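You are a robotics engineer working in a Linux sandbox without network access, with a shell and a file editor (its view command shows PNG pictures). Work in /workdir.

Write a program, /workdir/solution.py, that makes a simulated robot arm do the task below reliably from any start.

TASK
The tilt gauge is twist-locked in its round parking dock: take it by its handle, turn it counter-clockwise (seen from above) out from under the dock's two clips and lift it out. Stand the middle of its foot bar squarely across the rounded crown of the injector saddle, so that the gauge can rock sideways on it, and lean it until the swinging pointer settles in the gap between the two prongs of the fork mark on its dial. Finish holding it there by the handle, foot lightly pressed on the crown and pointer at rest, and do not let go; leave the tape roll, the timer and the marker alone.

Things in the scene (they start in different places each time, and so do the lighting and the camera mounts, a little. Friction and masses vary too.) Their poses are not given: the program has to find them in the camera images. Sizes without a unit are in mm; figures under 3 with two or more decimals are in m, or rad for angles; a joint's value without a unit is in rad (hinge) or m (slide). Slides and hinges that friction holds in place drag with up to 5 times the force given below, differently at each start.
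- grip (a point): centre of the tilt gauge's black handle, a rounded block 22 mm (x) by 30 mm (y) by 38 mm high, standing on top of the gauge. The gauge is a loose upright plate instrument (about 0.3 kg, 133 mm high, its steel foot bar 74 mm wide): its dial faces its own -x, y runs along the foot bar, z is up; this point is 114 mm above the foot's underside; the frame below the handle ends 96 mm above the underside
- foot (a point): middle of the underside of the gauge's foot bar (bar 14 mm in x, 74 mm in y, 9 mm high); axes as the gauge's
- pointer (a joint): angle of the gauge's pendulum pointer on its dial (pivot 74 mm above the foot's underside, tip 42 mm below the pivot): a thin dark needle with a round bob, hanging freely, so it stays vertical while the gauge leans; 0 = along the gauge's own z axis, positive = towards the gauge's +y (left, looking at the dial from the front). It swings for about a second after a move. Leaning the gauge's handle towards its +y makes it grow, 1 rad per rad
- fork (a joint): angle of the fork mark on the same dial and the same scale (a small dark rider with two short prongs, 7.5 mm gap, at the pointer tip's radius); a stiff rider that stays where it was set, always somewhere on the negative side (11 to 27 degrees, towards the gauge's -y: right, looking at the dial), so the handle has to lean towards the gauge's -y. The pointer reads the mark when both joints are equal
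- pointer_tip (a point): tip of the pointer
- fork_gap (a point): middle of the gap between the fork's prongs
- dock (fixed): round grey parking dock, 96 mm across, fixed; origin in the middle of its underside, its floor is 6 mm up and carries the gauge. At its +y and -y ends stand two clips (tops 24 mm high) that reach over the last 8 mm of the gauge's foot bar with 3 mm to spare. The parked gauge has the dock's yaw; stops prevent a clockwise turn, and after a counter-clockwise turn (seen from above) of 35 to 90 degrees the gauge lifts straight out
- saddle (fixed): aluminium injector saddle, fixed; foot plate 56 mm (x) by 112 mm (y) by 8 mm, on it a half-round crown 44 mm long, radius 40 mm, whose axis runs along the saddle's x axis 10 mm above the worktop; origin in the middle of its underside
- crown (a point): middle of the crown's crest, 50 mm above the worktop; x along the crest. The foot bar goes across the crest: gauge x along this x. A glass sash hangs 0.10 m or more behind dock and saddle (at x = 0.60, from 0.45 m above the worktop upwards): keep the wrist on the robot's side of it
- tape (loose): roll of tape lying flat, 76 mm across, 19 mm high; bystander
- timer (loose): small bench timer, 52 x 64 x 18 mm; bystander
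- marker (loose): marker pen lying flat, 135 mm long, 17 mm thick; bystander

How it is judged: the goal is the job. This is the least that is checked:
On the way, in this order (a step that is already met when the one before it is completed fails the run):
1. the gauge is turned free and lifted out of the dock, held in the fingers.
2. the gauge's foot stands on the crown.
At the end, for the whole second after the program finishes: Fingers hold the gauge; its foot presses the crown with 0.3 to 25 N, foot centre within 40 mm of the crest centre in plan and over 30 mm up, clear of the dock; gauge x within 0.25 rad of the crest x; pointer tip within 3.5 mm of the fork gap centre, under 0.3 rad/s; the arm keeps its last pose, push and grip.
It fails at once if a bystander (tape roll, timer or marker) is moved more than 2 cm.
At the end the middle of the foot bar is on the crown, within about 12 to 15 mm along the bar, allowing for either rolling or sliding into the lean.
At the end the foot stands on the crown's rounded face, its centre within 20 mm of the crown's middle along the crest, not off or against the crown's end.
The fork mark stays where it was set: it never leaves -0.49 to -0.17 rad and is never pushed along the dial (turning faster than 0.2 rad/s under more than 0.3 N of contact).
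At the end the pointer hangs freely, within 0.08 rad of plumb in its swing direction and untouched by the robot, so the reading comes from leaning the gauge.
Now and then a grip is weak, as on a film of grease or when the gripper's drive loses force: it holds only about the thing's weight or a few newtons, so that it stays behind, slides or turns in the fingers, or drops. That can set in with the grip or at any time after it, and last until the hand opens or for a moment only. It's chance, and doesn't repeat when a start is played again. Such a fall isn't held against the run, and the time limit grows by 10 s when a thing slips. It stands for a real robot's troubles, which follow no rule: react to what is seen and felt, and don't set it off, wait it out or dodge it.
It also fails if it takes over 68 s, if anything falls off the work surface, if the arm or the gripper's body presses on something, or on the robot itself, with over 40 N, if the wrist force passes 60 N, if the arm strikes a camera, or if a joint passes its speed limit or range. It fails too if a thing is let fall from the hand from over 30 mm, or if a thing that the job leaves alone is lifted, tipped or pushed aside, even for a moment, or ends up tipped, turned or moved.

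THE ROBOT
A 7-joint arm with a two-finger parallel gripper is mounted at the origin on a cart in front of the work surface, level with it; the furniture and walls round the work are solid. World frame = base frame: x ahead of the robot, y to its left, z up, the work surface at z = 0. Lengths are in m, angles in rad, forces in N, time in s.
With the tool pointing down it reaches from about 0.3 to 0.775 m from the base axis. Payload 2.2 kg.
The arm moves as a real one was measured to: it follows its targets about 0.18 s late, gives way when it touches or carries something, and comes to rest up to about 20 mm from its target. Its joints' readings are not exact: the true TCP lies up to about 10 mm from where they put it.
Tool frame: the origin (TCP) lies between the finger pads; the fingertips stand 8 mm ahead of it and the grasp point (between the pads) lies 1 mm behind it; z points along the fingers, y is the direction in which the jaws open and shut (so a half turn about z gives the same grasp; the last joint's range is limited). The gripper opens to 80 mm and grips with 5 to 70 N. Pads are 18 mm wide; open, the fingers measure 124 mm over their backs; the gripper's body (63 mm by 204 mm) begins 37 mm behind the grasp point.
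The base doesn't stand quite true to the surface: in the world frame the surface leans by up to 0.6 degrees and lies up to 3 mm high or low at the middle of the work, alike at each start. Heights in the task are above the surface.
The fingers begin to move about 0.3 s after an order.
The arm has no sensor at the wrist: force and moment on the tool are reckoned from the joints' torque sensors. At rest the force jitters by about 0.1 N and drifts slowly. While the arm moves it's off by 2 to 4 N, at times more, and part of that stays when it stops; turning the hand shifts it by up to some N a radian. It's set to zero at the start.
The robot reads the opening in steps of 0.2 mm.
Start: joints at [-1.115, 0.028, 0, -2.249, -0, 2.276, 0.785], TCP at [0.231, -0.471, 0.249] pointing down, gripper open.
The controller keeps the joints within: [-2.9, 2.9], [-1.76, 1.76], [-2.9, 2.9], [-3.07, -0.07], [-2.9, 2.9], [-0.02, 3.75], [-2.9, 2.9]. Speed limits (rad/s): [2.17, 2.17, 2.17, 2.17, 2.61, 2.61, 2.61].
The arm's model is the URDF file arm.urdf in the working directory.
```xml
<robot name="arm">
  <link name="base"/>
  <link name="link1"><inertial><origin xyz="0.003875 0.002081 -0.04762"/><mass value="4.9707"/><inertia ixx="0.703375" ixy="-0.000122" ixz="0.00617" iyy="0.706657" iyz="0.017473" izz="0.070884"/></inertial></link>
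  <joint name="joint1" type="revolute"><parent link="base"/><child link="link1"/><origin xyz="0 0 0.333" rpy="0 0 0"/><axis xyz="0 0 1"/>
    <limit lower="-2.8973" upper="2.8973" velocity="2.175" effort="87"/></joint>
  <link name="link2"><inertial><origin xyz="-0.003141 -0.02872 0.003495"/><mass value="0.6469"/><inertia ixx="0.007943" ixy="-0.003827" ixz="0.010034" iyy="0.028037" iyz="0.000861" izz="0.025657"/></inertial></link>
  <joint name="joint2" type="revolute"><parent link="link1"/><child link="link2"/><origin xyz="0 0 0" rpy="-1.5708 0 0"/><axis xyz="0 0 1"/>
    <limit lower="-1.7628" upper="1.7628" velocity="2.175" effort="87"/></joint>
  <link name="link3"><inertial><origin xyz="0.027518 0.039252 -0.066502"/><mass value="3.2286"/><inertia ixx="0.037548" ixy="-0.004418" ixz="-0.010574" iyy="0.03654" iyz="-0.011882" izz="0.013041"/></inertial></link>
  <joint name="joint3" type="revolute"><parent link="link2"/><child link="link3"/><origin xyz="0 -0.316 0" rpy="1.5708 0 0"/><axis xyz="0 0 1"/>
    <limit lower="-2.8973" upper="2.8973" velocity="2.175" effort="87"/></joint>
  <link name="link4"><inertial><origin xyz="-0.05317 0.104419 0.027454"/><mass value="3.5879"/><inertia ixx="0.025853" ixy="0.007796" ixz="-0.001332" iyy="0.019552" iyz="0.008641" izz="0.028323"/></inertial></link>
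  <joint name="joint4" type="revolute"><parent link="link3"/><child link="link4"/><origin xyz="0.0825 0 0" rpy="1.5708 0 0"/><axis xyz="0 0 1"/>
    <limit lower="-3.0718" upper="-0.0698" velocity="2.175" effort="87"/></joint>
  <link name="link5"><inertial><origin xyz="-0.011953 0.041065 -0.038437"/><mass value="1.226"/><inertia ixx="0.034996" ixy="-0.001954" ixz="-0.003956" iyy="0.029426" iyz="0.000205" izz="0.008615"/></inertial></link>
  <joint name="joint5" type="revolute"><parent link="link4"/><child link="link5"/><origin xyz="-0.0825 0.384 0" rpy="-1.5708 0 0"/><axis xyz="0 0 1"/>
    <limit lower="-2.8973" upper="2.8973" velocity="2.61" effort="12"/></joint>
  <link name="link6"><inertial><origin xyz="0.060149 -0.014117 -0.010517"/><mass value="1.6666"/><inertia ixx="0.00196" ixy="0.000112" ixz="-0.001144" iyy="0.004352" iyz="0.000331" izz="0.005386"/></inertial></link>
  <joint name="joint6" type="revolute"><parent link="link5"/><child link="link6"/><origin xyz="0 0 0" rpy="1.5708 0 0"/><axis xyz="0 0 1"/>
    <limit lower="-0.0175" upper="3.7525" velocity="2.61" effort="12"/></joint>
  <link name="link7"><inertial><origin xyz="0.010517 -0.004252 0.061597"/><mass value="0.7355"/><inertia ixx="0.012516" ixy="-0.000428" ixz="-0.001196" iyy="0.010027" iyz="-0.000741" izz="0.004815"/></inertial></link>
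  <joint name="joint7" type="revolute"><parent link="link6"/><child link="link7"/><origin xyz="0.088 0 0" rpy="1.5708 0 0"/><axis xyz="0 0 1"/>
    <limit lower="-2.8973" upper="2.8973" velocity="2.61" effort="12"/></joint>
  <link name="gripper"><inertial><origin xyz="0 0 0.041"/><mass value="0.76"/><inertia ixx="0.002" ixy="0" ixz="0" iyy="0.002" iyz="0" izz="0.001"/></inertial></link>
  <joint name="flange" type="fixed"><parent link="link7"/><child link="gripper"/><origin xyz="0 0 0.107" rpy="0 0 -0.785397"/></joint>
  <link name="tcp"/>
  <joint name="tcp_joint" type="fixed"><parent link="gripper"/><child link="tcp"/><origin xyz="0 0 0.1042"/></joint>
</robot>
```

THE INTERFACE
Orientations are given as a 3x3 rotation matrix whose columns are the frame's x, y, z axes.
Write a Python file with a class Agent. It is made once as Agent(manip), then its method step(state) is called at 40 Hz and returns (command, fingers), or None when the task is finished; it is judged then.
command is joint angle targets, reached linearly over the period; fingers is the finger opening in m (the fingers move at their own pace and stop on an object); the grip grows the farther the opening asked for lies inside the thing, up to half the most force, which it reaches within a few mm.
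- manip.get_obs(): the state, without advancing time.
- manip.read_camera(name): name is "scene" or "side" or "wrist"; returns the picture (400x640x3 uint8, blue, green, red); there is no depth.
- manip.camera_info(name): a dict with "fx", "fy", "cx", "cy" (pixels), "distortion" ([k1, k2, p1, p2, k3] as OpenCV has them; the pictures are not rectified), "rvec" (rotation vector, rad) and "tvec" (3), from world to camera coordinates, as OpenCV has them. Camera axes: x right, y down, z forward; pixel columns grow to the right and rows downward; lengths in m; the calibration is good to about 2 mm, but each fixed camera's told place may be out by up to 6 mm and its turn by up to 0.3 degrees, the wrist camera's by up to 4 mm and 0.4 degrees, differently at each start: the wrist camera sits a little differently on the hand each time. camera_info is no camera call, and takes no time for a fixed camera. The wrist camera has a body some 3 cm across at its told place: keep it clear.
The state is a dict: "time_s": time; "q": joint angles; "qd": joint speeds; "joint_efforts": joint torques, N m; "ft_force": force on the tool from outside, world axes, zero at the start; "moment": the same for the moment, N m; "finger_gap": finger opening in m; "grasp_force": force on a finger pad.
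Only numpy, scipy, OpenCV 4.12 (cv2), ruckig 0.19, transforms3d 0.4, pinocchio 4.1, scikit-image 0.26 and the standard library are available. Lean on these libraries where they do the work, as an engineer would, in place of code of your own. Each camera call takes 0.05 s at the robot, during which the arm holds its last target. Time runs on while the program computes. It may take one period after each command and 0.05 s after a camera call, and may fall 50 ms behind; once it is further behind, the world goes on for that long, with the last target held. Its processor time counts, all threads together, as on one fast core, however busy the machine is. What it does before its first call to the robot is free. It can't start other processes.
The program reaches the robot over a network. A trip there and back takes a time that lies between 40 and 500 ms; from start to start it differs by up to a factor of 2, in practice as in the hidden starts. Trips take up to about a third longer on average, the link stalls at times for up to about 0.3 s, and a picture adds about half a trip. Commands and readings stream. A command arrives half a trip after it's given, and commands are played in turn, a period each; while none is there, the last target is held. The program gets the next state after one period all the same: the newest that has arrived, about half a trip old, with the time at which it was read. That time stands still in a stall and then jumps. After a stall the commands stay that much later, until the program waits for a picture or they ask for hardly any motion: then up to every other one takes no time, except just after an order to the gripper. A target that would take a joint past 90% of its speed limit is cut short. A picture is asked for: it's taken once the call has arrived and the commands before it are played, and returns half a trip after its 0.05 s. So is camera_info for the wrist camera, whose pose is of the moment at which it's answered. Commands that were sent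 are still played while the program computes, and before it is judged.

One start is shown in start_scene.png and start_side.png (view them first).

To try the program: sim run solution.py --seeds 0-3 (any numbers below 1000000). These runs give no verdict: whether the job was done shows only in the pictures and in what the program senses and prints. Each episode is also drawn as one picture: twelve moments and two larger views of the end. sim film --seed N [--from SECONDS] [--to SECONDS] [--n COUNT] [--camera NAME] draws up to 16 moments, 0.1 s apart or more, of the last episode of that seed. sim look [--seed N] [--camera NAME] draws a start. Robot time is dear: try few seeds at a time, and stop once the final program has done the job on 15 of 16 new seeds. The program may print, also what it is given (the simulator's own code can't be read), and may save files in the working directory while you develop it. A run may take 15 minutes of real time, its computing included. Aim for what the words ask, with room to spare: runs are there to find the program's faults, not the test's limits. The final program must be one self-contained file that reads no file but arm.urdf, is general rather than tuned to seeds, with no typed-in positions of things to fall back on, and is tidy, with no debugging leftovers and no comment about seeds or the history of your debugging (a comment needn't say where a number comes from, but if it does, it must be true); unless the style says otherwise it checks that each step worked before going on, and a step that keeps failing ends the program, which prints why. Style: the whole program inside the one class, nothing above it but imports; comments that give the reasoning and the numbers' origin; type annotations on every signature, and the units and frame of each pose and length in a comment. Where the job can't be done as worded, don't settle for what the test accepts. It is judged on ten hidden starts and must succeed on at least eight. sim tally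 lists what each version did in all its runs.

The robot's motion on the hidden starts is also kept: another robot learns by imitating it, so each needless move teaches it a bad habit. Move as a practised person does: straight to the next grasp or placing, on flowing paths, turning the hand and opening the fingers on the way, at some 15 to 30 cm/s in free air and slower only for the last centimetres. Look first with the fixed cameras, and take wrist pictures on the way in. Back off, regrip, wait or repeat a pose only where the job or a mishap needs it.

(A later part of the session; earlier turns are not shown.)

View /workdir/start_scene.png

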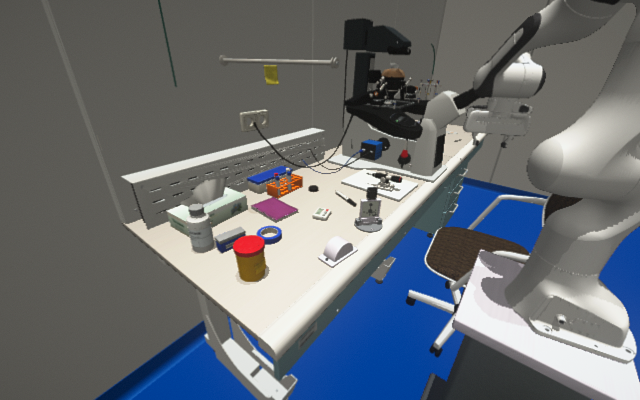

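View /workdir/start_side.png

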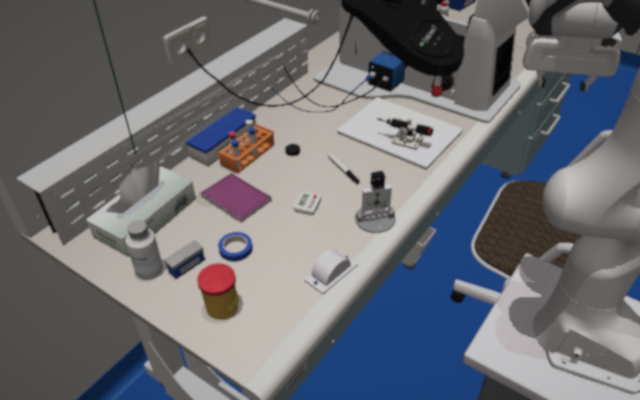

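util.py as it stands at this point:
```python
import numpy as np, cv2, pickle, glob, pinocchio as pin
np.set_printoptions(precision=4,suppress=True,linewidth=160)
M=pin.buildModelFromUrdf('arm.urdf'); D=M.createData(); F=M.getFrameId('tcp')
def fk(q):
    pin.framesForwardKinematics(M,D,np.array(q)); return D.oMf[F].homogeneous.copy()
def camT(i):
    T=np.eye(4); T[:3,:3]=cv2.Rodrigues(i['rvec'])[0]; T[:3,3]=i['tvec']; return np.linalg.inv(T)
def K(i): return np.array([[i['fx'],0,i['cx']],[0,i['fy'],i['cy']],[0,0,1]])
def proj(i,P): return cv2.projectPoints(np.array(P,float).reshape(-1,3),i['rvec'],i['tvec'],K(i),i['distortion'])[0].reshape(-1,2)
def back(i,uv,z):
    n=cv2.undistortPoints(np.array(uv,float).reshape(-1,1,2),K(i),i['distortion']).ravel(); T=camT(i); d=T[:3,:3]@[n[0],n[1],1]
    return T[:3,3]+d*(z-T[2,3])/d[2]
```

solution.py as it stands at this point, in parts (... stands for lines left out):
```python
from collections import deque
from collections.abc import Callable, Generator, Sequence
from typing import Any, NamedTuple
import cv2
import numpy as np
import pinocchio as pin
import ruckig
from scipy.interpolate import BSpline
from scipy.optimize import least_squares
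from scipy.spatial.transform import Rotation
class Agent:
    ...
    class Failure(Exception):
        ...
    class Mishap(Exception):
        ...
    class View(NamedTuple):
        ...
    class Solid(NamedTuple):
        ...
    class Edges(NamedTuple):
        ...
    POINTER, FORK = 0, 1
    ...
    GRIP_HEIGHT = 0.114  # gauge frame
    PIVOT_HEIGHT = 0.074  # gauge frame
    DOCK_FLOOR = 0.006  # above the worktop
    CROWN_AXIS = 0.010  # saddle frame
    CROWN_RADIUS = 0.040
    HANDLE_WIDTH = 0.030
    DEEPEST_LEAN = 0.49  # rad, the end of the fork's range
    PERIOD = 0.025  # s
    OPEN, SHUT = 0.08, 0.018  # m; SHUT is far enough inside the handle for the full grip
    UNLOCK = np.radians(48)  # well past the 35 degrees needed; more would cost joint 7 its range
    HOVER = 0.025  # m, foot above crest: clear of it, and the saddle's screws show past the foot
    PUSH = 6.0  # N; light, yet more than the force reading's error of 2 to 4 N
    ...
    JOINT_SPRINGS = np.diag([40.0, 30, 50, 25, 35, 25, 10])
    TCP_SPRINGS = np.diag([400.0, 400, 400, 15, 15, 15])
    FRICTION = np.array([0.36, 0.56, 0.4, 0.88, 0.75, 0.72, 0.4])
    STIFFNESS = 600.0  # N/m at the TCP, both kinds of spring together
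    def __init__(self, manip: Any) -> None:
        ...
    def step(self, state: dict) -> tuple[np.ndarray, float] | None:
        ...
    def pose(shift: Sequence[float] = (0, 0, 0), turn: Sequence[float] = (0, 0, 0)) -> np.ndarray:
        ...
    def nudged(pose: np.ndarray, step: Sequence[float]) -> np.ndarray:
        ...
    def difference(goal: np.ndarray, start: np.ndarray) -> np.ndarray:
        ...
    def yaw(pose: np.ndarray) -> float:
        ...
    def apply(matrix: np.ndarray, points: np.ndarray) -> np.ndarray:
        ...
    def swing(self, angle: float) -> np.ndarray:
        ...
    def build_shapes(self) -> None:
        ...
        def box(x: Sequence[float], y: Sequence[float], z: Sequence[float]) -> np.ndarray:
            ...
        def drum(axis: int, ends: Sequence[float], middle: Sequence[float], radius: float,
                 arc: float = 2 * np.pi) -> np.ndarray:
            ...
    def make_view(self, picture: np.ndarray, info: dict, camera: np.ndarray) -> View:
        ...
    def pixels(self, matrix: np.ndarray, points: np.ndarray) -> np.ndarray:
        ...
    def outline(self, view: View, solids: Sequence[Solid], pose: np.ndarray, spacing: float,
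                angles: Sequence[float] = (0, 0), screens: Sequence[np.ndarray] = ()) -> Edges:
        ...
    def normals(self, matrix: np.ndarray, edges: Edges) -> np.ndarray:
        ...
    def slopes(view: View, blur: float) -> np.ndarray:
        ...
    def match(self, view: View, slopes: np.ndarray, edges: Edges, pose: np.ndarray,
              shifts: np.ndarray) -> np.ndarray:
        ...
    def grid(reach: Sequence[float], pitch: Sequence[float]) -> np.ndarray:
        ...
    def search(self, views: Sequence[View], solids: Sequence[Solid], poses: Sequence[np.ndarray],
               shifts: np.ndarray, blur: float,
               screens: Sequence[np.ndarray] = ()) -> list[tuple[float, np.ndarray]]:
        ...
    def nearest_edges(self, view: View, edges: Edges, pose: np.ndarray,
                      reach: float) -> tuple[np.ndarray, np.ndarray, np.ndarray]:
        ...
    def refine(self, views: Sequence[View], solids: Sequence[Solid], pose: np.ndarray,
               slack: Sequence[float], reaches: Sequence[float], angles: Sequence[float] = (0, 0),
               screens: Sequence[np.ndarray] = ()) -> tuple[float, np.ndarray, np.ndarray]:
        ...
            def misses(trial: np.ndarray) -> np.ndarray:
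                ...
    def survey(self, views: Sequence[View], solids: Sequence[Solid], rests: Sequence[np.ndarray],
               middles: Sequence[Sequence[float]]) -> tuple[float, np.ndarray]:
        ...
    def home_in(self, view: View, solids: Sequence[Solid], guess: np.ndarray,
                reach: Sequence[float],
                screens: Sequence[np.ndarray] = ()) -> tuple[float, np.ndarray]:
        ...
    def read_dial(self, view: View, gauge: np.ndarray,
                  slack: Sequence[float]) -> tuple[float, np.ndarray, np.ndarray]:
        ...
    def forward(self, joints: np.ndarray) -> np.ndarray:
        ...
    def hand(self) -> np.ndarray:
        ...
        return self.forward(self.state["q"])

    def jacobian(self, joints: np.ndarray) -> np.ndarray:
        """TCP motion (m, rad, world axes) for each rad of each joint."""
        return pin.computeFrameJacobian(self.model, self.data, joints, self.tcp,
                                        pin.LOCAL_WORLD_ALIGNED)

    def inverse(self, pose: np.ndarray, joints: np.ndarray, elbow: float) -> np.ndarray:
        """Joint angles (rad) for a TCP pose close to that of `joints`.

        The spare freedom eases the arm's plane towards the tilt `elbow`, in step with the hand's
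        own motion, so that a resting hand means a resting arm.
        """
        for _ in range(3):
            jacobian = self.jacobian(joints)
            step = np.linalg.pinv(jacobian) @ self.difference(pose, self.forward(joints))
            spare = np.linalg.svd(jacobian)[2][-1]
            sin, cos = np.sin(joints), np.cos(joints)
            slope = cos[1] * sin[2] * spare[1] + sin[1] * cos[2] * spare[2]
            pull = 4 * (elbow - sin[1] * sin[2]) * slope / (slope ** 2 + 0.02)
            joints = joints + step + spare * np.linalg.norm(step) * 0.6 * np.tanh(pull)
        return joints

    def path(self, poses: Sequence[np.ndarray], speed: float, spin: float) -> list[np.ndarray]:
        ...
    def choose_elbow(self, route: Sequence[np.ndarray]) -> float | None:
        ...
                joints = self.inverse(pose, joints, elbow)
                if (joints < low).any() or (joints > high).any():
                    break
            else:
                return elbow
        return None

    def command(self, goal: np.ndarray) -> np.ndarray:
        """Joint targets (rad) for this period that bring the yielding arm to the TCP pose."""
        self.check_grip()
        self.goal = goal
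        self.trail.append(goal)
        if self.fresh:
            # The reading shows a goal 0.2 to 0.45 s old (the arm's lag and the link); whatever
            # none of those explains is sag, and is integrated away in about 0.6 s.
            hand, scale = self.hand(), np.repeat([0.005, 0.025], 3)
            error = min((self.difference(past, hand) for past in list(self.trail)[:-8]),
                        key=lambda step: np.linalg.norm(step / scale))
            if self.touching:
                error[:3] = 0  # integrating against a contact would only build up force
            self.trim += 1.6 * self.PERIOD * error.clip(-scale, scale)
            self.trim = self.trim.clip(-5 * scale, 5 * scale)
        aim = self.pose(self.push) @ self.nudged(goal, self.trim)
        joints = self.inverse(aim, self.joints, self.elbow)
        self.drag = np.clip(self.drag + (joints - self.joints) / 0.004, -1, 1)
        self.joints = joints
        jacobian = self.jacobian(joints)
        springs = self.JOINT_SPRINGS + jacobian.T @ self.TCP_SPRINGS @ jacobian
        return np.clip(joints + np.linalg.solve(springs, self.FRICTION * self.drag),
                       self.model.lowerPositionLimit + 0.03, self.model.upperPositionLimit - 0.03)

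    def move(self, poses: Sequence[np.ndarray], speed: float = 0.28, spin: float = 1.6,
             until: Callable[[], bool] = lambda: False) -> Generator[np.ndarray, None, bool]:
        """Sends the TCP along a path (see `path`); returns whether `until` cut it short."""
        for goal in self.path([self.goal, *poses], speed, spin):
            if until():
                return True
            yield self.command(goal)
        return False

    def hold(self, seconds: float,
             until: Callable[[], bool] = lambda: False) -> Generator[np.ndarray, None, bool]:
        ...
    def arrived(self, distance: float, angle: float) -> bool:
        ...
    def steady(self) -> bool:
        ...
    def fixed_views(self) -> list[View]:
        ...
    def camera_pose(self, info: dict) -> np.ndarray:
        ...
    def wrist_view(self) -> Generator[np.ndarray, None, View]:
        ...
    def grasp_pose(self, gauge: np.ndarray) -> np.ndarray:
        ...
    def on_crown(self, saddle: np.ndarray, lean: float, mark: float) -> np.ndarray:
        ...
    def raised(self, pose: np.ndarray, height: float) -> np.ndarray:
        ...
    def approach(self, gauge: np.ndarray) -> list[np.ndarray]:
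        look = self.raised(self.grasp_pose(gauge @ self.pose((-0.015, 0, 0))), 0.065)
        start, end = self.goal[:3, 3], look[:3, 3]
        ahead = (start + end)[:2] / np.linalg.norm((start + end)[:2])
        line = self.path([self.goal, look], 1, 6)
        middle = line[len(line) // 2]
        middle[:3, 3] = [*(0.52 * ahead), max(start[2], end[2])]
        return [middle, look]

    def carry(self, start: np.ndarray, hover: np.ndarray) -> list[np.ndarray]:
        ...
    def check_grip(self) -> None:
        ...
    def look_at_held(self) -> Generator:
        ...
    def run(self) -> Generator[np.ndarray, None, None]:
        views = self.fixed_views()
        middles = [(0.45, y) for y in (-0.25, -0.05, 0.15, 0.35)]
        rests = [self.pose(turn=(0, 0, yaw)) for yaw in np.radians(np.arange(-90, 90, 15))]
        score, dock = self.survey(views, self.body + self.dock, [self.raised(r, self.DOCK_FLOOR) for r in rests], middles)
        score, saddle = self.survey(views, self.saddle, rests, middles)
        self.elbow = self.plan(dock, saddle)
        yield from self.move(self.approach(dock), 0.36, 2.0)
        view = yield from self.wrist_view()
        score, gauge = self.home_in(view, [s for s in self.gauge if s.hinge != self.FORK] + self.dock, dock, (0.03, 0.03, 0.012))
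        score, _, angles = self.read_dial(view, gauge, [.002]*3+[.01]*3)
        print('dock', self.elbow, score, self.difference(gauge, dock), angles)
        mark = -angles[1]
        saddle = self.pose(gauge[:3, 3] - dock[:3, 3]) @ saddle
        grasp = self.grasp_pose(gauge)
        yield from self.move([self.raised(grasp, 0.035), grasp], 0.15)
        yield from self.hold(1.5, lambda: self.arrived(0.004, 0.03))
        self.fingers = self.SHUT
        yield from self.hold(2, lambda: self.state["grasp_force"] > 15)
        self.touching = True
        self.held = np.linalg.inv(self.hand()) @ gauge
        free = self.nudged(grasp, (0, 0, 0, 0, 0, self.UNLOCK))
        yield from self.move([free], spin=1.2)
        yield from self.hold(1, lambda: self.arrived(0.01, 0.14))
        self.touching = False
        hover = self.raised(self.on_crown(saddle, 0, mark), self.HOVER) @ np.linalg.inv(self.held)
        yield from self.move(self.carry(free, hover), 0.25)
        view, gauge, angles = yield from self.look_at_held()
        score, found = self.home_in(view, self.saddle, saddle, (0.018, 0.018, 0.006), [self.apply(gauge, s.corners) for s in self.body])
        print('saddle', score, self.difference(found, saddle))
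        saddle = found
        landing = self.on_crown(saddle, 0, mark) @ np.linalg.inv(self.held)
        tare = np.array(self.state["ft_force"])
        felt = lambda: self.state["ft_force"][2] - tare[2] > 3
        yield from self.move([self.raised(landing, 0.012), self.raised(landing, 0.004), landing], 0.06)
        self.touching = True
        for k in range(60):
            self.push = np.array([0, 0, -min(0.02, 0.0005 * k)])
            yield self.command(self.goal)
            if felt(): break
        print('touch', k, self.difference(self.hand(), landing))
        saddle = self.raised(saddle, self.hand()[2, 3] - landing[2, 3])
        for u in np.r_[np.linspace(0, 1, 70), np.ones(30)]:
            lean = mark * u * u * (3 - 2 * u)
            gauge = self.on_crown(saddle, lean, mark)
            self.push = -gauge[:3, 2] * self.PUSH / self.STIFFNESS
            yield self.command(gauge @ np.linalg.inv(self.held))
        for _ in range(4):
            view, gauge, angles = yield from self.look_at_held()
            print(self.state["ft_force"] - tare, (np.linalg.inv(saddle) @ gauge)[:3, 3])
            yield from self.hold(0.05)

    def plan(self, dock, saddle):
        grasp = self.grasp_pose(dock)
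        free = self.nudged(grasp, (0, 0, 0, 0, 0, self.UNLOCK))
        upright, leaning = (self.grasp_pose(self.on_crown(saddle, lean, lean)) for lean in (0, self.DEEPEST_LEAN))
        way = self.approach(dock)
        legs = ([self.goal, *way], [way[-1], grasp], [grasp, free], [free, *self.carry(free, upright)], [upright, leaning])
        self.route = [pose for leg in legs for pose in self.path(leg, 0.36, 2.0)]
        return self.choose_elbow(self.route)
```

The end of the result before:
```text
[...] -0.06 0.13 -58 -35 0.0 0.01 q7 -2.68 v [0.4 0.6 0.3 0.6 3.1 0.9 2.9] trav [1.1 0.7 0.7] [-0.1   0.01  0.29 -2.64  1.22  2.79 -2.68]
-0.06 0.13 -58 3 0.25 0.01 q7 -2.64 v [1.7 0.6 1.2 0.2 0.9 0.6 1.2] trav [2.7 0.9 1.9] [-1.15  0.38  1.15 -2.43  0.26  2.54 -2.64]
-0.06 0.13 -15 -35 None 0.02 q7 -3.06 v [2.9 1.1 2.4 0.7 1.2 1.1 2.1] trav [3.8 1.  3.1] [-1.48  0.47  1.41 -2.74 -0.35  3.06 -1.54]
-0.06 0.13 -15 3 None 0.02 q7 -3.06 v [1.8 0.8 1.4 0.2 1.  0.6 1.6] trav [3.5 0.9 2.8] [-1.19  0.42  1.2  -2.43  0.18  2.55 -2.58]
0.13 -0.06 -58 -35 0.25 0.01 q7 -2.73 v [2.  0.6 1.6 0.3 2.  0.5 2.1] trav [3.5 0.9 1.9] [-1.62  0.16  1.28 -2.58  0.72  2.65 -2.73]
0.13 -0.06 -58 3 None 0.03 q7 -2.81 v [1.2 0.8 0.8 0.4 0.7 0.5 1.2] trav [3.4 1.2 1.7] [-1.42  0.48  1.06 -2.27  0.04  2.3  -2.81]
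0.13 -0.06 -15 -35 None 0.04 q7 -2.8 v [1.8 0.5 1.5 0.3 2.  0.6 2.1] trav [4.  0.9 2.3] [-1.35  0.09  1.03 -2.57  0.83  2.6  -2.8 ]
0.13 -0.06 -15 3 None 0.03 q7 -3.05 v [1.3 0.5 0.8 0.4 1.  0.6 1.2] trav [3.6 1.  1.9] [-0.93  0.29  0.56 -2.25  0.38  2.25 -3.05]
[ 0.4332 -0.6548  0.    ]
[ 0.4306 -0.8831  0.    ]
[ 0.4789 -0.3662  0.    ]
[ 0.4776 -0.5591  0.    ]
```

```bash
cd /workdir; cat > t3.py <<'E'
exec(open('t2.py').read().split('for (dy')[0])
from scipy.optimize import least_squares
def tab(T,n):
    print(n);q=np.array([0,.2,0,-2.3,0,2.4,-2.5])
    for e in (0,.2,.4,.6,.8):
        q=least_squares(lambda q:np.r_[a.difference(T,a.forward(q)),np.sin(q[1])*np.sin(q[2])-e],q).x;print('  ',e,q.round(2))
for y,yaw in((-.15,-20),(-.06,-20),(.14,-20)):tab(a.grasp_pose(a.pose((.48,y,.006),(0,0,np.radians(yaw+45)))),('free',y,yaw))
for y,yaw in((-.17,0),(-.17,-35),(-.07,-35),(.13,-35),(.25,-35),(.25,0)):tab(a.grasp_pose(a.on_crown(a.pose((.48,y,0),(0,0,np.radians(yaw))),.47,.47)),('lean',y,yaw))
E
python t3.py
```

```text
('free', -0.15, -20)
   0 [-0.3   0.23  0.   -2.39 -0.    2.62 -3.1 ]
   0.2 [-1.05  0.31  0.71 -2.38 -0.39  2.58 -2.82]
   0.4 [-1.39  0.48  1.04 -2.35 -0.71  2.48 -2.6 ]
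   0.6 [-1.56  0.69  1.22 -2.32 -0.97  2.32 -2.44]
   0.8 [-1.65  0.96  1.35 -2.29 -1.2   2.11 -2.33]
('free', -0.06, -20)
   0 [-0.12  0.19  0.   -2.46 -0.    2.65 -2.92]
   0.2 [-0.97  0.28  0.8  -2.44 -0.4   2.61 -2.63]
   0.4 [-1.3   0.46  1.11 -2.41 -0.73  2.5  -2.41]
   0.6 [-1.44  0.68  1.26 -2.38 -0.98  2.34 -2.25]
   0.8 [-1.53  0.95  1.38 -2.35 -1.21  2.12 -2.13]
('free', 0.14, -20)
   0 [ 0.28  0.22 -0.   -2.4  -0.    2.63 -2.51]
   0.2 [-0.47  0.31  0.72 -2.39 -0.39  2.59 -2.23]
   0.4 [-0.82  0.48  1.05 -2.36 -0.71  2.48 -2.01]
   0.6 [-0.98  0.69  1.22 -2.33 -0.97  2.33 -1.85]
   0.8 [-1.08  0.96  1.36 -2.3  -1.2   2.11 -1.74]
('lean', -0.17, 0)
   0 [-0.56  0.34  0.   -2.08  0.46  2.11 -3.22]
   0.2 [-1.09  0.39  0.55 -2.09  0.24  2.17 -3.06]
   0.4 [-1.43  0.53  0.91 -2.1  -0.01  2.19 -2.88]
   0.6 [-1.63  0.72  1.13 -2.09 -0.29  2.16 -2.69]
   0.8 [-1.75  0.98  1.3  -2.07 -0.59  2.05 -2.48]
('lean', -0.17, -35)
   0 [-0.56  0.16  0.   -2.38  0.76  2.42 -2.91]
   0.2 [-1.47  0.26  0.91 -2.41  0.48  2.53 -2.72]
   0.4 [-1.79  0.44  1.2  -2.43  0.11  2.59 -2.46]
   0.6 [-1.93  0.67  1.3  -2.42 -0.33  2.57 -2.15]
   0.8 [-2.01  0.96  1.37 -2.38 -0.75  2.43 -1.86]
('lean', -0.07, -35)
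   0 [-0.34  0.06  0.   -2.54  0.89  2.54 -2.84]
   0.2 [-1.68  0.21  1.32 -2.58  0.59  2.67 -2.64]
   0.4 [-1.84  0.42  1.42 -2.61  0.14  2.75 -2.32]
   0.6 [-1.91  0.65  1.4  -2.59 -0.43  2.71 -1.91]
   0.8 [-1.96  0.95  1.41 -2.54 -0.9   2.54 -1.59]
('lean', 0.13, -35)
   0 [ 0.2   0.01  0.   -2.64  1.16  2.8  -2.63]
   0.2 [-1.39  0.2   1.57 -2.68  0.82  2.96 -2.39]
   0.4 [-1.47  0.41  1.46 -2.74 -0.13  3.05 -1.68]
   0.6 [-1.51  0.66  1.36 -2.66 -0.99  2.9  -1.06]
   0.8 [-1.57  0.95  1.4  -2.62 -1.32  2.65 -0.86]
('lean', 0.25, -35)
   0 [ 0.5   0.1  -0.   -2.55  1.24  2.93 -2.43]
   0.2 [-0.7   0.22  1.18 -2.61  0.79  3.1  -2.11]
   0.4 [-1.    0.45  1.17 -2.6  -0.89  3.08 -0.8 ]
   0.6 [-1.12  0.68  1.27 -2.54 -1.3   2.88 -0.52]
   0.8 [-1.22  0.96  1.37 -2.52 -1.51  2.63 -0.45]
('lean', 0.25, 0)
   0 [ 0.31  0.18  0.   -2.38  0.85  2.53 -2.76]
   0.2 [-0.56  0.27  0.86 -2.41  0.55  2.65 -2.57]
   0.4 [-0.9   0.45  1.17 -2.43  0.12  2.72 -2.26]
   0.6 [-1.06  0.68  1.26 -2.42 -0.41  2.69 -1.88]
   0.8 [-1.15  0.97  1.34 -2.37 -0.86  2.52 -1.58]
```

```bash
cd /workdir; python - <<'E'
import re
s=open('motion.py').read()
a=s.index('    def inverse(');b=s.index('    def command(')
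s=s[:a]+'''    def inverse(self, pose: np.ndarray, elbow: float, joints: np.ndarray) -> np.ndarray:
        """Joint angles (rad) for a TCP pose and elbow (rad) that are close to those of `joints`."""
        for _ in range(3):
            miss = np.r_[self.difference(pose, self.forward(joints)), elbow - self.ELBOW @ joints]
            slope = np.vstack([self.jacobian(joints), self.ELBOW])
            joints = joints + np.linalg.solve(slope.T @ slope + 1e-4 * np.eye(7), slope.T @ miss)
        return joints

    def path(self, poses: Sequence[np.ndarray], elbows: Sequence[float], speed: float,
             spin: float) -> list[tuple[np.ndarray, float]]:
        """TCP pose and elbow for each period, from the first pose to the last, rounding the others.

        It starts and ends at rest, and cruises at `speed` (m/s) or `spin` (rad/s). The elbow goes
        from the first of the two `elbows` (rad) to the second while the hand travels sideways.
        """
        knots = np.array([[*pose[:3, 3], *Rotation.from_matrix((pose @ self.down)[:3, :3])
                           .as_euler("ZXY"), 0] for pose in poses])
        # Headings are counted clockwise from a direction that joint 7 cannot give the hand, so
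        # that no path turns through it.
        wrap = np.arctan2(knots[:, 1], knots[:, 0]) + np.radians(70)
        knots[:, 3] = wrap - (wrap - knots[:, 3]) % (2 * np.pi)
        away = np.linalg.norm(knots[:, :2] - knots[0, :2], axis=1)
        knots[:, 6] = np.interp(away, (0, away[-1] + 1e-9), elbows)
        degree = min(2, len(poses) - 1)
        breaks = np.pad(np.linspace(0, 1, len(poses) - degree + 1), degree, mode="edge")
        curve = BSpline(breaks, knots, degree)
        places = np.linspace(0, 1, 200)
        steps = np.diff(curve(places), axis=0) / np.repeat([speed, spin, 1.6], [3, 3, 1])
        cruise = np.r_[0, np.cumsum(np.linalg.norm(steps, axis=1) + 1e-7)]  # s at full speed
        wish, timing = ruckig.InputParameter(1), ruckig.Trajectory(1)
        wish.target_position = [cruise[-1]]
        # Full speed after about 0.7 s: gentle on the grip and on the pointer.
        wish.max_velocity, wish.max_acceleration, wish.max_jerk = [1.0], [2.2], [9.0]
        ruckig.Ruckig(1).calculate(wish, timing)
        times = np.arange(0, timing.duration, self.PERIOD) + self.PERIOD
        rows = curve(np.interp([timing.at_time(t)[0][0] for t in times], cruise, places))
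        turns = Rotation.from_euler("ZXY", rows[:, 3:6]).as_rotvec()
        return [(self.pose(row[:3], turn) @ self.down, row[6]) for row, turn in zip(rows, turns)]

    def choose_elbow(self, transfer: Sequence[np.ndarray], work: Sequence[np.ndarray]) -> float:
        """The elbow (rad) to take on during a transfer, for the work after it (both TCP poses).

        With the camera on the dial's side, unlocking and leaning both wind joint 7 towards its
        lower stop, and an elbow carried to the right unwinds it. Of the elbows that keep every
        joint well in range, the one that moves the joints least is taken.
        """
        options = []
        coarse = [self.path(leg, (0, 1), 0.5, 2)[::-6][::-1] for leg in (
            [self.goal, *transfer], *zip([transfer[-1], *work], work))]
        route = coarse[0] + [(pose, 1.0) for leg in coarse[1:] for pose, _ in leg]
        for elbow in np.arange(0.2, 2.2, 0.3):
            joints = [self.joints]
            for pose, share in route:
                joints.append(self.inverse(pose, self.elbow + share * (elbow - self.elbow),
                                           joints[-1]))
            room = min((joints - self.model.lowerPositionLimit)[1:].min(),
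                       (self.model.upperPositionLimit - joints)[1:].min())
            options.append((min(room, 0.15), -np.square(np.diff(joints, axis=0)).sum(), elbow))
        room, _, elbow = max(options)
        if room < 0.03:
            raise self.Failure("the arm cannot get there within its joints' ranges")
        return float(elbow)

'''+s[b:]
s=s.replace('self.inverse(aim, self.joints, self.elbow)','self.inverse(aim, self.elbow, self.joints)')
s=s.replace('''spin: float = 1.6,
             until''','''spin: float = 1.6,
             elbow: float | None = None,
             until''').replace('''        for goal in self.path([self.goal, *poses], speed, spin):
''','''        elbows = (self.elbow, self.elbow if elbow is None else elbow)
        for goal, self.elbow in self.path([self.goal, *poses], elbows, speed, spin):
''')
open('motion.py','w').write(s)
s=open('head.py').read()
s=re.sub(r'self.elbow = 0.0 .*','self.elbow = float(self.ELBOW @ self.joints)',s)
s=s.replace('''together
''','''together
    # The arm's spare freedom is named by joint 2 plus joint 3 (rad). Unlike the swivel angle, this
    # stays well defined when the upper arm is upright. It grows as the elbow goes to the right.
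    ELBOW = np.array([0.0, 1, 1, 0, 0, 0, 0])
''')
open('head.py','w').write(s)
s=open('job.py').read()
s=s[:s.index('\n    def plan')]
s=s.replace('self.path([self.goal, look], 1, 6)','self.path([self.goal, look], (0, 0), 1, 6)').replace('line[len(line) // 2]','line[len(line) // 2][0]')
s=s.replace('''        self.elbow = self.plan(dock, saddle)
        yield from self.move(self.approach(dock), 0.36, 2.0)''','''        grasp = self.grasp_pose(dock)
        free = self.nudged(grasp, (0, 0, 0, 0, 0, self.UNLOCK + 0.05))
        way = self.approach(dock)
        yield from self.move(way, 0.36, 2.0, self.choose_elbow(way, [grasp, free, self.raised(free, 0.04)]))''')
s=s.replace('''        yield from self.move(self.carry(free, hover), 0.25)''','''        way = self.carry(free, hover)
        yield from self.move(way, 0.25, elbow=self.choose_elbow(way, [self.grasp_pose(self.on_crown(saddle, mark + 0.03, mark))]))''')
open('job.py','w').write(s)
E
cat > devtail.py <<'E'

import pickle as _p, time as _t
_Base=Agent
class _M:
    def __init__(s,m,o): s.m=m;s.o=o
    def get_obs(s): return s.m.get_obs()
    def camera_info(s,n):
        i=s.m.camera_info(n); s.o['info'][n]=i; return i
    def read_camera(s,n):
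        im=s.m.read_camera(n); s.o['pics'].append((n,im,s.m.get_obs())); return im
class Agent(_Base):
    def __init__(s,m):
        s.o=dict(info={},pics=[],log=[],fits=[]); super().__init__(_M(m,s.o))
    def refine(s,views,solids,*a,**k):
        r=super().refine(views,solids,*a,**k); s.o['fits'].append((len(s.o['pics'])-1,views[0].matrix,[tuple(x) for x in solids],r)); return r
    def fault(s,r): return r
    def step(s,st):
        r=None
        try: r=super().step(st)
        finally:
            if r is None or st['time_s']>66 and not hasattr(s,'dumped'):
                s.dumped=1; f=f'data/r_{_t.time_ns()}.pkl'; _p.dump(s.o,open(f,'wb')); print('FILE',f)
        if r is not None:
            r=s.fault(r); s.o['log'].append((st,r,s.goal,s.trim.copy(),s.push.copy(),s.touching))
        return r
E
cat > go.sh <<'E'
#!/bin/bash
# go.sh seeds [fault file] [tag]
[ -f head.py ] && cat head.py vision.py motion.py job.py > solution.py
cat solution.py devtail.py $2 > dev.py
sim run dev.py --seeds $1 > out.txt
awk -v t="$3" '/^seed [0-9]+:/{s=$2;sub(":","",s)} /FILE/{system("mv "$2" data/run"s t".pkl");next} {print}' out.txt
E
chmod +x go.sh
cat > show.py <<'E'
from util import *
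import sys
from solution import Agent
a=Agent.__new__(Agent);a.build_shapes()
def log(n,step=6,t0=0,t1=99):
    o=pickle.load(open(f'data/run{n}.pkl','rb'))
    for st,r,g,tr,pu,to in o['log'][::step]:
        if not t0<=st['time_s']<=t1: continue
        h=fk(st['q']);print('%.2f'%st['time_s'],(h[:3,3]*1e3).round().astype(int),'err',(a.difference(g,h)*1e3).round().astype(int),'trim',(tr*1e3).round().astype(int),'F',st['ft_force'].round(1),'g %.1f %.1f'%(st['finger_gap']*1e3,st['grasp_force']),'p %.1f'%(1e3*np.linalg.norm(pu)),int(to))
def pics(ns,mx=4,cols=4):
    out=[]
    for n in ns:
        o=pickle.load(open(f'data/run{n}.pkl','rb'));row=[]
        for k,(c,im,st) in enumerate(o['pics']):
            if c!='wrist':continue
            i=o['info'][c];z=1.5
            u=cv2.resize(np.clip(cv2.undistort(im,K(i),i['distortion'])*1.3,0,255).astype('u1'),None,fx=z,fy=z,interpolation=cv2.INTER_CUBIC)
            fs={len(f[2])==5:f for f in o['fits'] if f[0]==k}
            for _,m,sol,(sc,T,an) in fs.values():
                v=a.View(im[...,0],m)
                for x,y in ((a.pixels(m@T,a.outline(v,sol,T,4,an).points)+.5)*z-.5).round().astype(int): u[y:y+2,x:x+2]=(0,0,255)
            u=u[120:,240:720].copy();cv2.putText(u,f'{n} t={st["time_s"]:.1f}',(5,20),0,.6,(0,255,0),2);row.append(u)
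        out+=row if len(row)<=mx else row[:mx-1]+row[-1:]
    out+=[out[0]*0]*(-len(out)%cols)
    cv2.imwrite('m.png',np.vstack([np.hstack(out[i:i+cols]) for i in range(0,len(out),cols)]))
E
./go.sh 0-1; python -c "
from show import *
log(0,7,3);pics([0,1])"
```

View /workdir/m.png

```text
seed 0: ran (17.24 s, 0.74 s of it while the program computed)
  peaks (forces smoothed over 0.04 s; joint_speed as a share of its limit): {'wrist_N': 11.98, 'joint_speed': 0.74}
  printed:
    dock 0.4999999992933968 0.5340113043785095 [ 0.01336455 -0.00367309  0.00728556  0.00045722 -0.00119154 -0.06373977] [ 0.00241882 -0.46102832]
    held 0.3264662027359009 [ 0.00077703  0.00262667  0.00127372 -0.01135648  0.0116291  -0.00587212] [ 0.02921392 -0.46866101] [ 0.01817529  0.01109623 -0.16101275]
    saddle 0.523881733417511 [-0.00060222 -0.00274238 -0.00473003 -0.00016954 -0.00097982  0.00802401]
    touch 5 [-0.00187452  0.00132521 -0.0013281   0.0107444   0.00059499 -0.0001286 ]
    held 0.49995678663253784 [ 0.00340233 -0.00044115 -0.00362201  0.03218627  0.0103536   0.01807502] [-0.43117534 -0.4609253 ] [ 0.42172754  0.01679557 -0.17049135]
    [-2.0146961  -2.12122498  7.50172256] [ 0.00306984 -0.01127591  0.05223779]
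    held 0.5000025629997253 [ 9.56874155e-06  3.20034603e-06 -6.09453117e-05  1.91562228e-04
     -2.70215578e-04  1.66922988e-04] [-0.43661634 -0.46108557] [ 0.42265232  0.01643109 -0.17080777]
    [-2.02947908 -2.06216573  7.59298244] [ 0.00306026 -0.01129256  0.05231214]
    held 0.5001700520515442 [-2.04128071e-05  6.04959567e-06  3.30993074e-05 -2.27161193e-04
     -3.59259462e-05 -5.47682278e-05] [-0.43648023 -0.46117289] [ 0.42312094  0.01629889 -0.17072846]
    [-1.90712164 -2.28349373  7.54920155] [ 0.00307043 -0.01128585  0.05228509]
    held 0.5002238750457764 [ 1.47627685e-05 -5.07830417e-06 -2.35181793e-06  1.32598800e-04
      1.28725636e-04 -1.08620153e-04] [-0.43663124 -0.46082297] [ 0.42338475  0.01628513 -0.17063303]
    [-1.73224715 -2.22303339  7.58000972] [ 0.00305909 -0.01127317  0.05229842]
seed 1: ran (2.14 s, 0.25 s of it while the program computed)
  peaks (forces smoothed over 0.04 s; joint_speed as a share of its limit): {'wrist_N': 0.05, 'joint_speed': 0.0}
  printed:
    Stopped: the arm cannot get there within its joints' ranges
seed 0 drawn, picture: /workdir/pics/film_15_0.png
2 run
3.12 [446 -50 219] err [ 19  78 -16   8   1 382] trim [-1 -4  5 -3  2 10] F [-3.6 -6.3 -1. ] g 80.0 0.0 p 0.0 0
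3.29 [454  -4 212] err [ 15  80 -16   9   2 374] trim [ 0 -4  4 -1  2 10] F [-3.9 -6.8 -0.1] g 80.0 0.0 p 0.0 0
3.47 [460  43 204] err [ 11  76 -15   6   2 339] trim [ 2 -5  3  1  2 10] F [-4.1 -6.2  0.3] g 80.0 0.0 p 0.0 0
3.64 [464  89 195] err [  7  55 -11   3   1 241] trim [ 3 -5  3  2  2 10] F [-1.9 -8.  -1.7] g 80.0 0.0 p 0.0 0
3.82 [466 126 188] err [  5  26  -5  -1  -2 114] trim [ 5 -4  2  2  2 12] F [-0.8 -7.6 -0.5] g 80.0 0.0 p 0.0 0
3.99 [468 147 182] err [ 3  6  1 -4 -5 26] trim [ 6 -4  3  1  1 13] F [-1.9 -6.5 -0.2] g 80.0 0.0 p 0.0 0
4.53 [474 149 181] err [-2  4  2 -3 -3 -5] trim [ 6 -4  3  0 -1 12] F [-1.2 -7.1 -1. ] g 80.0 0.0 p 0.0 0
4.71 [474 149 181] err [-1  3  0 -3 -3 -9] trim [ 5 -3  4 -1 -2 11] F [-1.2 -7.2 -0.8] g 80.0 0.0 p 0.0 0
4.88 [474 150 181] err [  6  -2  -7  -3  -3 -28] trim [ 5 -2  4 -1 -2  9] F [-1.3 -7.1 -0.9] g 80.0 0.0 p 0.0 0
5.06 [475 148 180] err [ 13  -6 -21   0  -2 -49] trim [ 5 -1  4 -2 -3  6] F [-1.3 -7.2 -0.6] g 80.0 0.0 p 0.0 0
5.23 [481 144 173] err [ 12  -5 -32   3   3 -43] trim [ 4 -1  4 -1 -3  3] F [-1.6 -7.8  0.6] g 80.0 0.0 p 0.0 0
5.41 [488 139 156] err [  6  -1 -28   1   5 -22] trim [ 5  0  4 -1 -1  1] F [-1.1 -7.7  0. ] g 80.0 0.0 p 0.0 0
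5.58 [492 137 137] err [  2   1 -12  -2   0  -9] trim [ 5  1  4 -1 -1 -1] F [-1.2 -8.2 -1. ] g 80.0 0.0 p 0.0 0
5.76 [494 138 125] err [ 1  0  1 -4 -6 -4] trim [ 5  1  4 -2 -2 -3] F [-1.  -7.9 -1.1] g 80.0 0.0 p 0.0 0
5.93 [495 139 122] err [ 0 -2  3 -4 -7 -2] trim [ 5  0  5 -3 -4 -4] F [-1.1 -7.7 -0.9] g 80.0 0.0 p 0.0 0
6.10 [496 139 123] err [-1 -2  2 -3 -4 -1] trim [ 5  0  5 -4 -5 -4] F [-1.1 -7.3 -0.8] g 80.0 0.0 p 0.0 0
6.28 [496 140 123] err [-2 -2  2 -2 -2  0] trim [ 4 -1  6 -5 -6 -4] F [-1.2 -7.6 -1.2] g 66.0 0.0 p 0.0 0
6.46 [496 140 123] err [-2 -2  2 -2  0  0] trim [ 4 -1  6 -6 -6 -4] F [-1.  -7.6 -1. ] g 48.6 0.0 p 0.0 0
6.63 [496 139 124] err [-2 -1  2 -1  1  0] trim [ 3 -2  7 -6 -6 -4] F [-3.4 -9.   2.2] g 31.0 1.5 p 0.0 0
6.81 [496 139 124] err [-1 -1  2 -1  2 10] trim [ 3 -2  7 -6 -6 -4] F [-1.  -7.2 -2. ] g 29.8 34.8 p 0.0 1
6.98 [496 139 124] err [-1 -1  2 -1  2 75] trim [ 3 -2  7 -6 -5 -4] F [-1.1 -6.9 -2. ] g 29.8 34.8 p 0.0 1
7.16 [496 139 124] err [ -1  -1   2   0   2 198] trim [ 3 -2  7 -6 -5 -4] F [-0.4 -7.2 -1.7] g 29.8 34.7 p 0.0 1
7.33 [496 138 124] err [ -2   0   2   0   2 310] trim [ 3 -2  7 -6 -4 -5] F [ 0.  -7.9 -2.5] g 29.8 34.7 p 0.0 1
7.51 [496 138 124] err [ -2   0   2   0   2 349] trim [ 3 -2  7 -6 -4 -5] F [ 1.3 -7.3 -2.4] g 29.8 34.8 p 0.0 1
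7.68 [496 137 124] err [ -2   0   2   0   2 296] trim [ 3 -2  7 -6 -3 -3] F [ 1.8 -6.6 -2.8] g 29.8 34.8 p 0.0 1
7.86 [496 137 124] err [ -2   0   2   1   2 179] trim [ 3 -2  7 -6 -2 -4] F [ 2.8 -6.5 -2.3] g 29.8 34.8 p 0.0 1
8.03 [496 137 124] err [-2  0  2  1  2 70] trim [ 3 -2  7 -6 -2 -5] F [ 2.9 -6.3 -1.5] g 29.8 34.7 p 0.0 1
8.21 [496 137 124] err [-1  0  4  1  1 22] trim [ 3 -2  7 -6 -1 -5] F [ 3.2 -5.9 -0.7] g 29.8 34.7 p 0.0 0
8.38 [495 137 124] err [-1  1 17  3 -2 11] trim [ 2 -1  8 -5 -2 -3] F [ 2.6 -5.8 -1.8] g 29.8 34.8 p 0.0 0
8.56 [493 137 125] err [  2   1  46   3 -13   9] trim [ 3 -1  8 -4 -4  0] F [ 2.2 -5.8 -4.4] g 29.8 34.8 p 0.0 0
8.73 [493 137 139] err [  2 -21  58   0 -23  -1] trim [ 3 -1  8 -4 -9  2] F [ 1.9 -6.2 -5.6] g 29.8 34.8 p 0.0 0
8.91 [497 134 172] err [ -2 -51  32  -8 -20 -13] trim [  3  -1   8  -5 -16   4] F [ 1.7 -4.7 -4.1] g 29.8 34.8 p 0.0 0
9.08 [500 109 201] err [ -5 -59   6 -10   0 -18] trim [  2   0   8  -8 -18   4] F [ 0.7 -6.3 -2.6] g 29.8 34.8 p 0.0 0
9.26 [499  71 209] err [ -4 -54  -1  -9   7 -18] trim [  0   0   7 -10 -16   5] F [ 1.5 -6.7 -2.6] g 29.8 34.8 p 0.0 0
9.43 [495  37 208] err [  0 -54  -1 -13   2 -18] trim [  0  -1   7 -14 -15   4] F [ 1.  -6.6 -4.6] g 29.8 34.8 p 0.0 0
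9.61 [492   5 208] err [  3 -53  -3 -11   1 -19] trim [  0  -1   7 -16 -15   4] F [ 1.3 -7.3 -3.9] g 29.8 34.8 p 0.0 0
9.78 [489 -23 207] err [  5 -47  -6   0   3 -15] trim [  1  -1   7 -18 -15   4] F [ 1.3 -7.4 -4.2] g 29.8 34.8 p 0.0 0
9.96 [487 -54 205] err [  8 -25 -10  56  -3 -20] trim [  3   0   7 -13 -15   2] F [ 1.2 -8.2 -2.8] g 29.8 34.8 p 0.0 0
10.13 [486 -74 200] err [  8  -6  -8  69  -6 -15] trim [  4   0   6  -6 -16  -2] F [ 1.9 -6.4 -3.3] g 29.8 34.8 p 0.0 0
10.31 [489 -81 195] err [ 6  1 -2 33  0 -7] trim [  6   0   6   1 -17  -4] F [ 2.  -7.4 -3.8] g 29.8 34.8 p 0.0 0
10.48 [490 -81 191] err [ 4  2  2  0  3 -1] trim [  7   0   6   5 -17  -5] F [ 1.7 -6.4 -4.1] g 29.8 34.8 p 0.0 0
10.97 [494 -77 192] err [ 1 -3  0 -6  1  1] trim [  7   0   6   3 -16  -5] F [ 1.5 -6.2 -3.4] g 29.8 34.8 p 0.0 0
11.14 [494 -78 192] err [ 1 -3 -3 -7 -1  1] trim [  8  -1   7   2 -16  -5] F [ 1.1 -6.5 -3.5] g 29.8 34.8 p 0.0 0
11.32 [494 -79 192] err [ 0 -3 -9 -6 -5  2] trim [  8  -1   7   1 -16  -5] F [ 1.  -6.5 -3.9] g 29.8 34.8 p 0.0 0
11.49 [495 -82 189] err [ -1  -2 -14   0  -4   2] trim [  8  -1   7   3 -16  -4] F [ 0.9 -6.2 -4. ] g 29.8 34.8 p 0.0 0
11.67 [495 -84 182] err [ -1   1 -14   6   3   1] trim [  8  -1   6   6 -14  -4] F [ 1.3 -6.4 -3.6] g 29.8 34.8 p 0.0 0
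11.84 [493 -85 173] err [ 0  1 -8  5  5  1] trim [  8   0   6   8 -13  -4] F [ 1.8 -6.8 -4.4] g 29.8 34.8 p 0.0 0
12.02 [492 -84 166] err [ 1  0 -2 -4  2  1] trim [  8   0   6   8 -12  -4] F [ 2.4 -7.  -4.8] g 29.8 34.8 p 0.0 0
12.19 [491 -82 163] err [  2  -1   0 -11  -1   0] trim [  8   0   6   6 -12  -4] F [ 2.  -7.3 -0.4] g 29.8 34.8 p 10.0 1
12.37 [492 -82 163] err [ 1 -3  0  6 -1  0] trim [  8   0   6   3 -12  -4] F [ 1.2 -5.8  1.3] g 29.8 34.8 p 10.0 1
12.54 [496 -82 163] err [-4 -7  0 51  2 -1] trim [  8   0   6   3 -10  -4] F [-0.1 -5.2  8.1] g 29.8 34.8 p 10.0 1
12.71 [497 -84 163] err [ -6 -11  -1  91  -2   6] trim [ 8  0  6  3 -6 -3] F [-0.8 -5.6 10.6] g 29.8 34.9 p 10.0 1
12.89 [497 -89 163] err [ -7 -13  -1 115 -10   8] trim [ 8  0  6  2 -3 -1] F [-0.3 -5.6  8.7] g 29.8 34.8 p 10.0 1
13.07 [497 -95 162] err [ -8 -15  -2 127 -16   8] trim [ 8  0  6  2 -1  1] F [ 0.4 -5.9  9.2] g 29.8 34.8 p 10.0 1
13.24 [ 496 -102  161] err [ -8 -15  -3 130 -19   8] trim [8 0 6 0 0 3] F [-0.6 -6.6  9.1] g 29.8 34.8 p 10.0 1
13.42 [ 495 -110  159] err [ -8 -13  -3 124 -21   6] trim [ 8  0  6 -2  1  5] F [-1.3 -6.5  6.3] g 29.8 34.8 p 10.0 1
13.59 [ 494 -119  157] err [ -8 -10  -3 109 -19   5] trim [ 8  0  6 -3  1  6] F [ 0.3 -7.1  4.5] g 29.8 34.8 p 10.0 1
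13.77 [ 493 -125  155] err [ -8  -7  -2  82 -18   2] trim [ 8  0  6 -3  0  7] F [ 1.3 -7.8  3.3] g 29.8 34.8 p 10.0 1
13.94 [ 493 -131  153] err [ -7  -3  -1  47 -13   1] trim [ 8  0  6 -3 -2  8] F [-0.  -7.6  3.7] g 29.8 34.8 p 10.0 1
14.12 [ 492 -134  152] err [-7  0  1 20 -7  0] trim [ 8  0  6 -2 -3  8] F [ 0.1 -7.8  4.1] g 29.8 34.9 p 10.0 1
14.29 [ 492 -135  152] err [-7  1  1 14 -5  0] trim [ 8  0  6  0 -4  8] F [-0.4 -7.7  3.9] g 29.8 34.9 p 10.0 1
14.47 [ 492 -135  152] err [-7  1  1 14 -4 -1] trim [ 8  0  6  4 -6  8] F [-0.5 -8.2  4.1] g 29.8 34.9 p 10.0 1
14.64 [ 492 -135  152] err [-7  1  1 11 -3 -1] trim [ 8  0  6  8 -7  8] F [-0.5 -8.6  3.9] g 29.8 34.9 p 10.0 1
15.55 [ 492 -135  151] err [-6  2  1  6 -1  0] trim [ 8  0  6 10 -7  8] F [-0.4 -8.8  3.6] g 29.8 34.9 p 10.0 1
```

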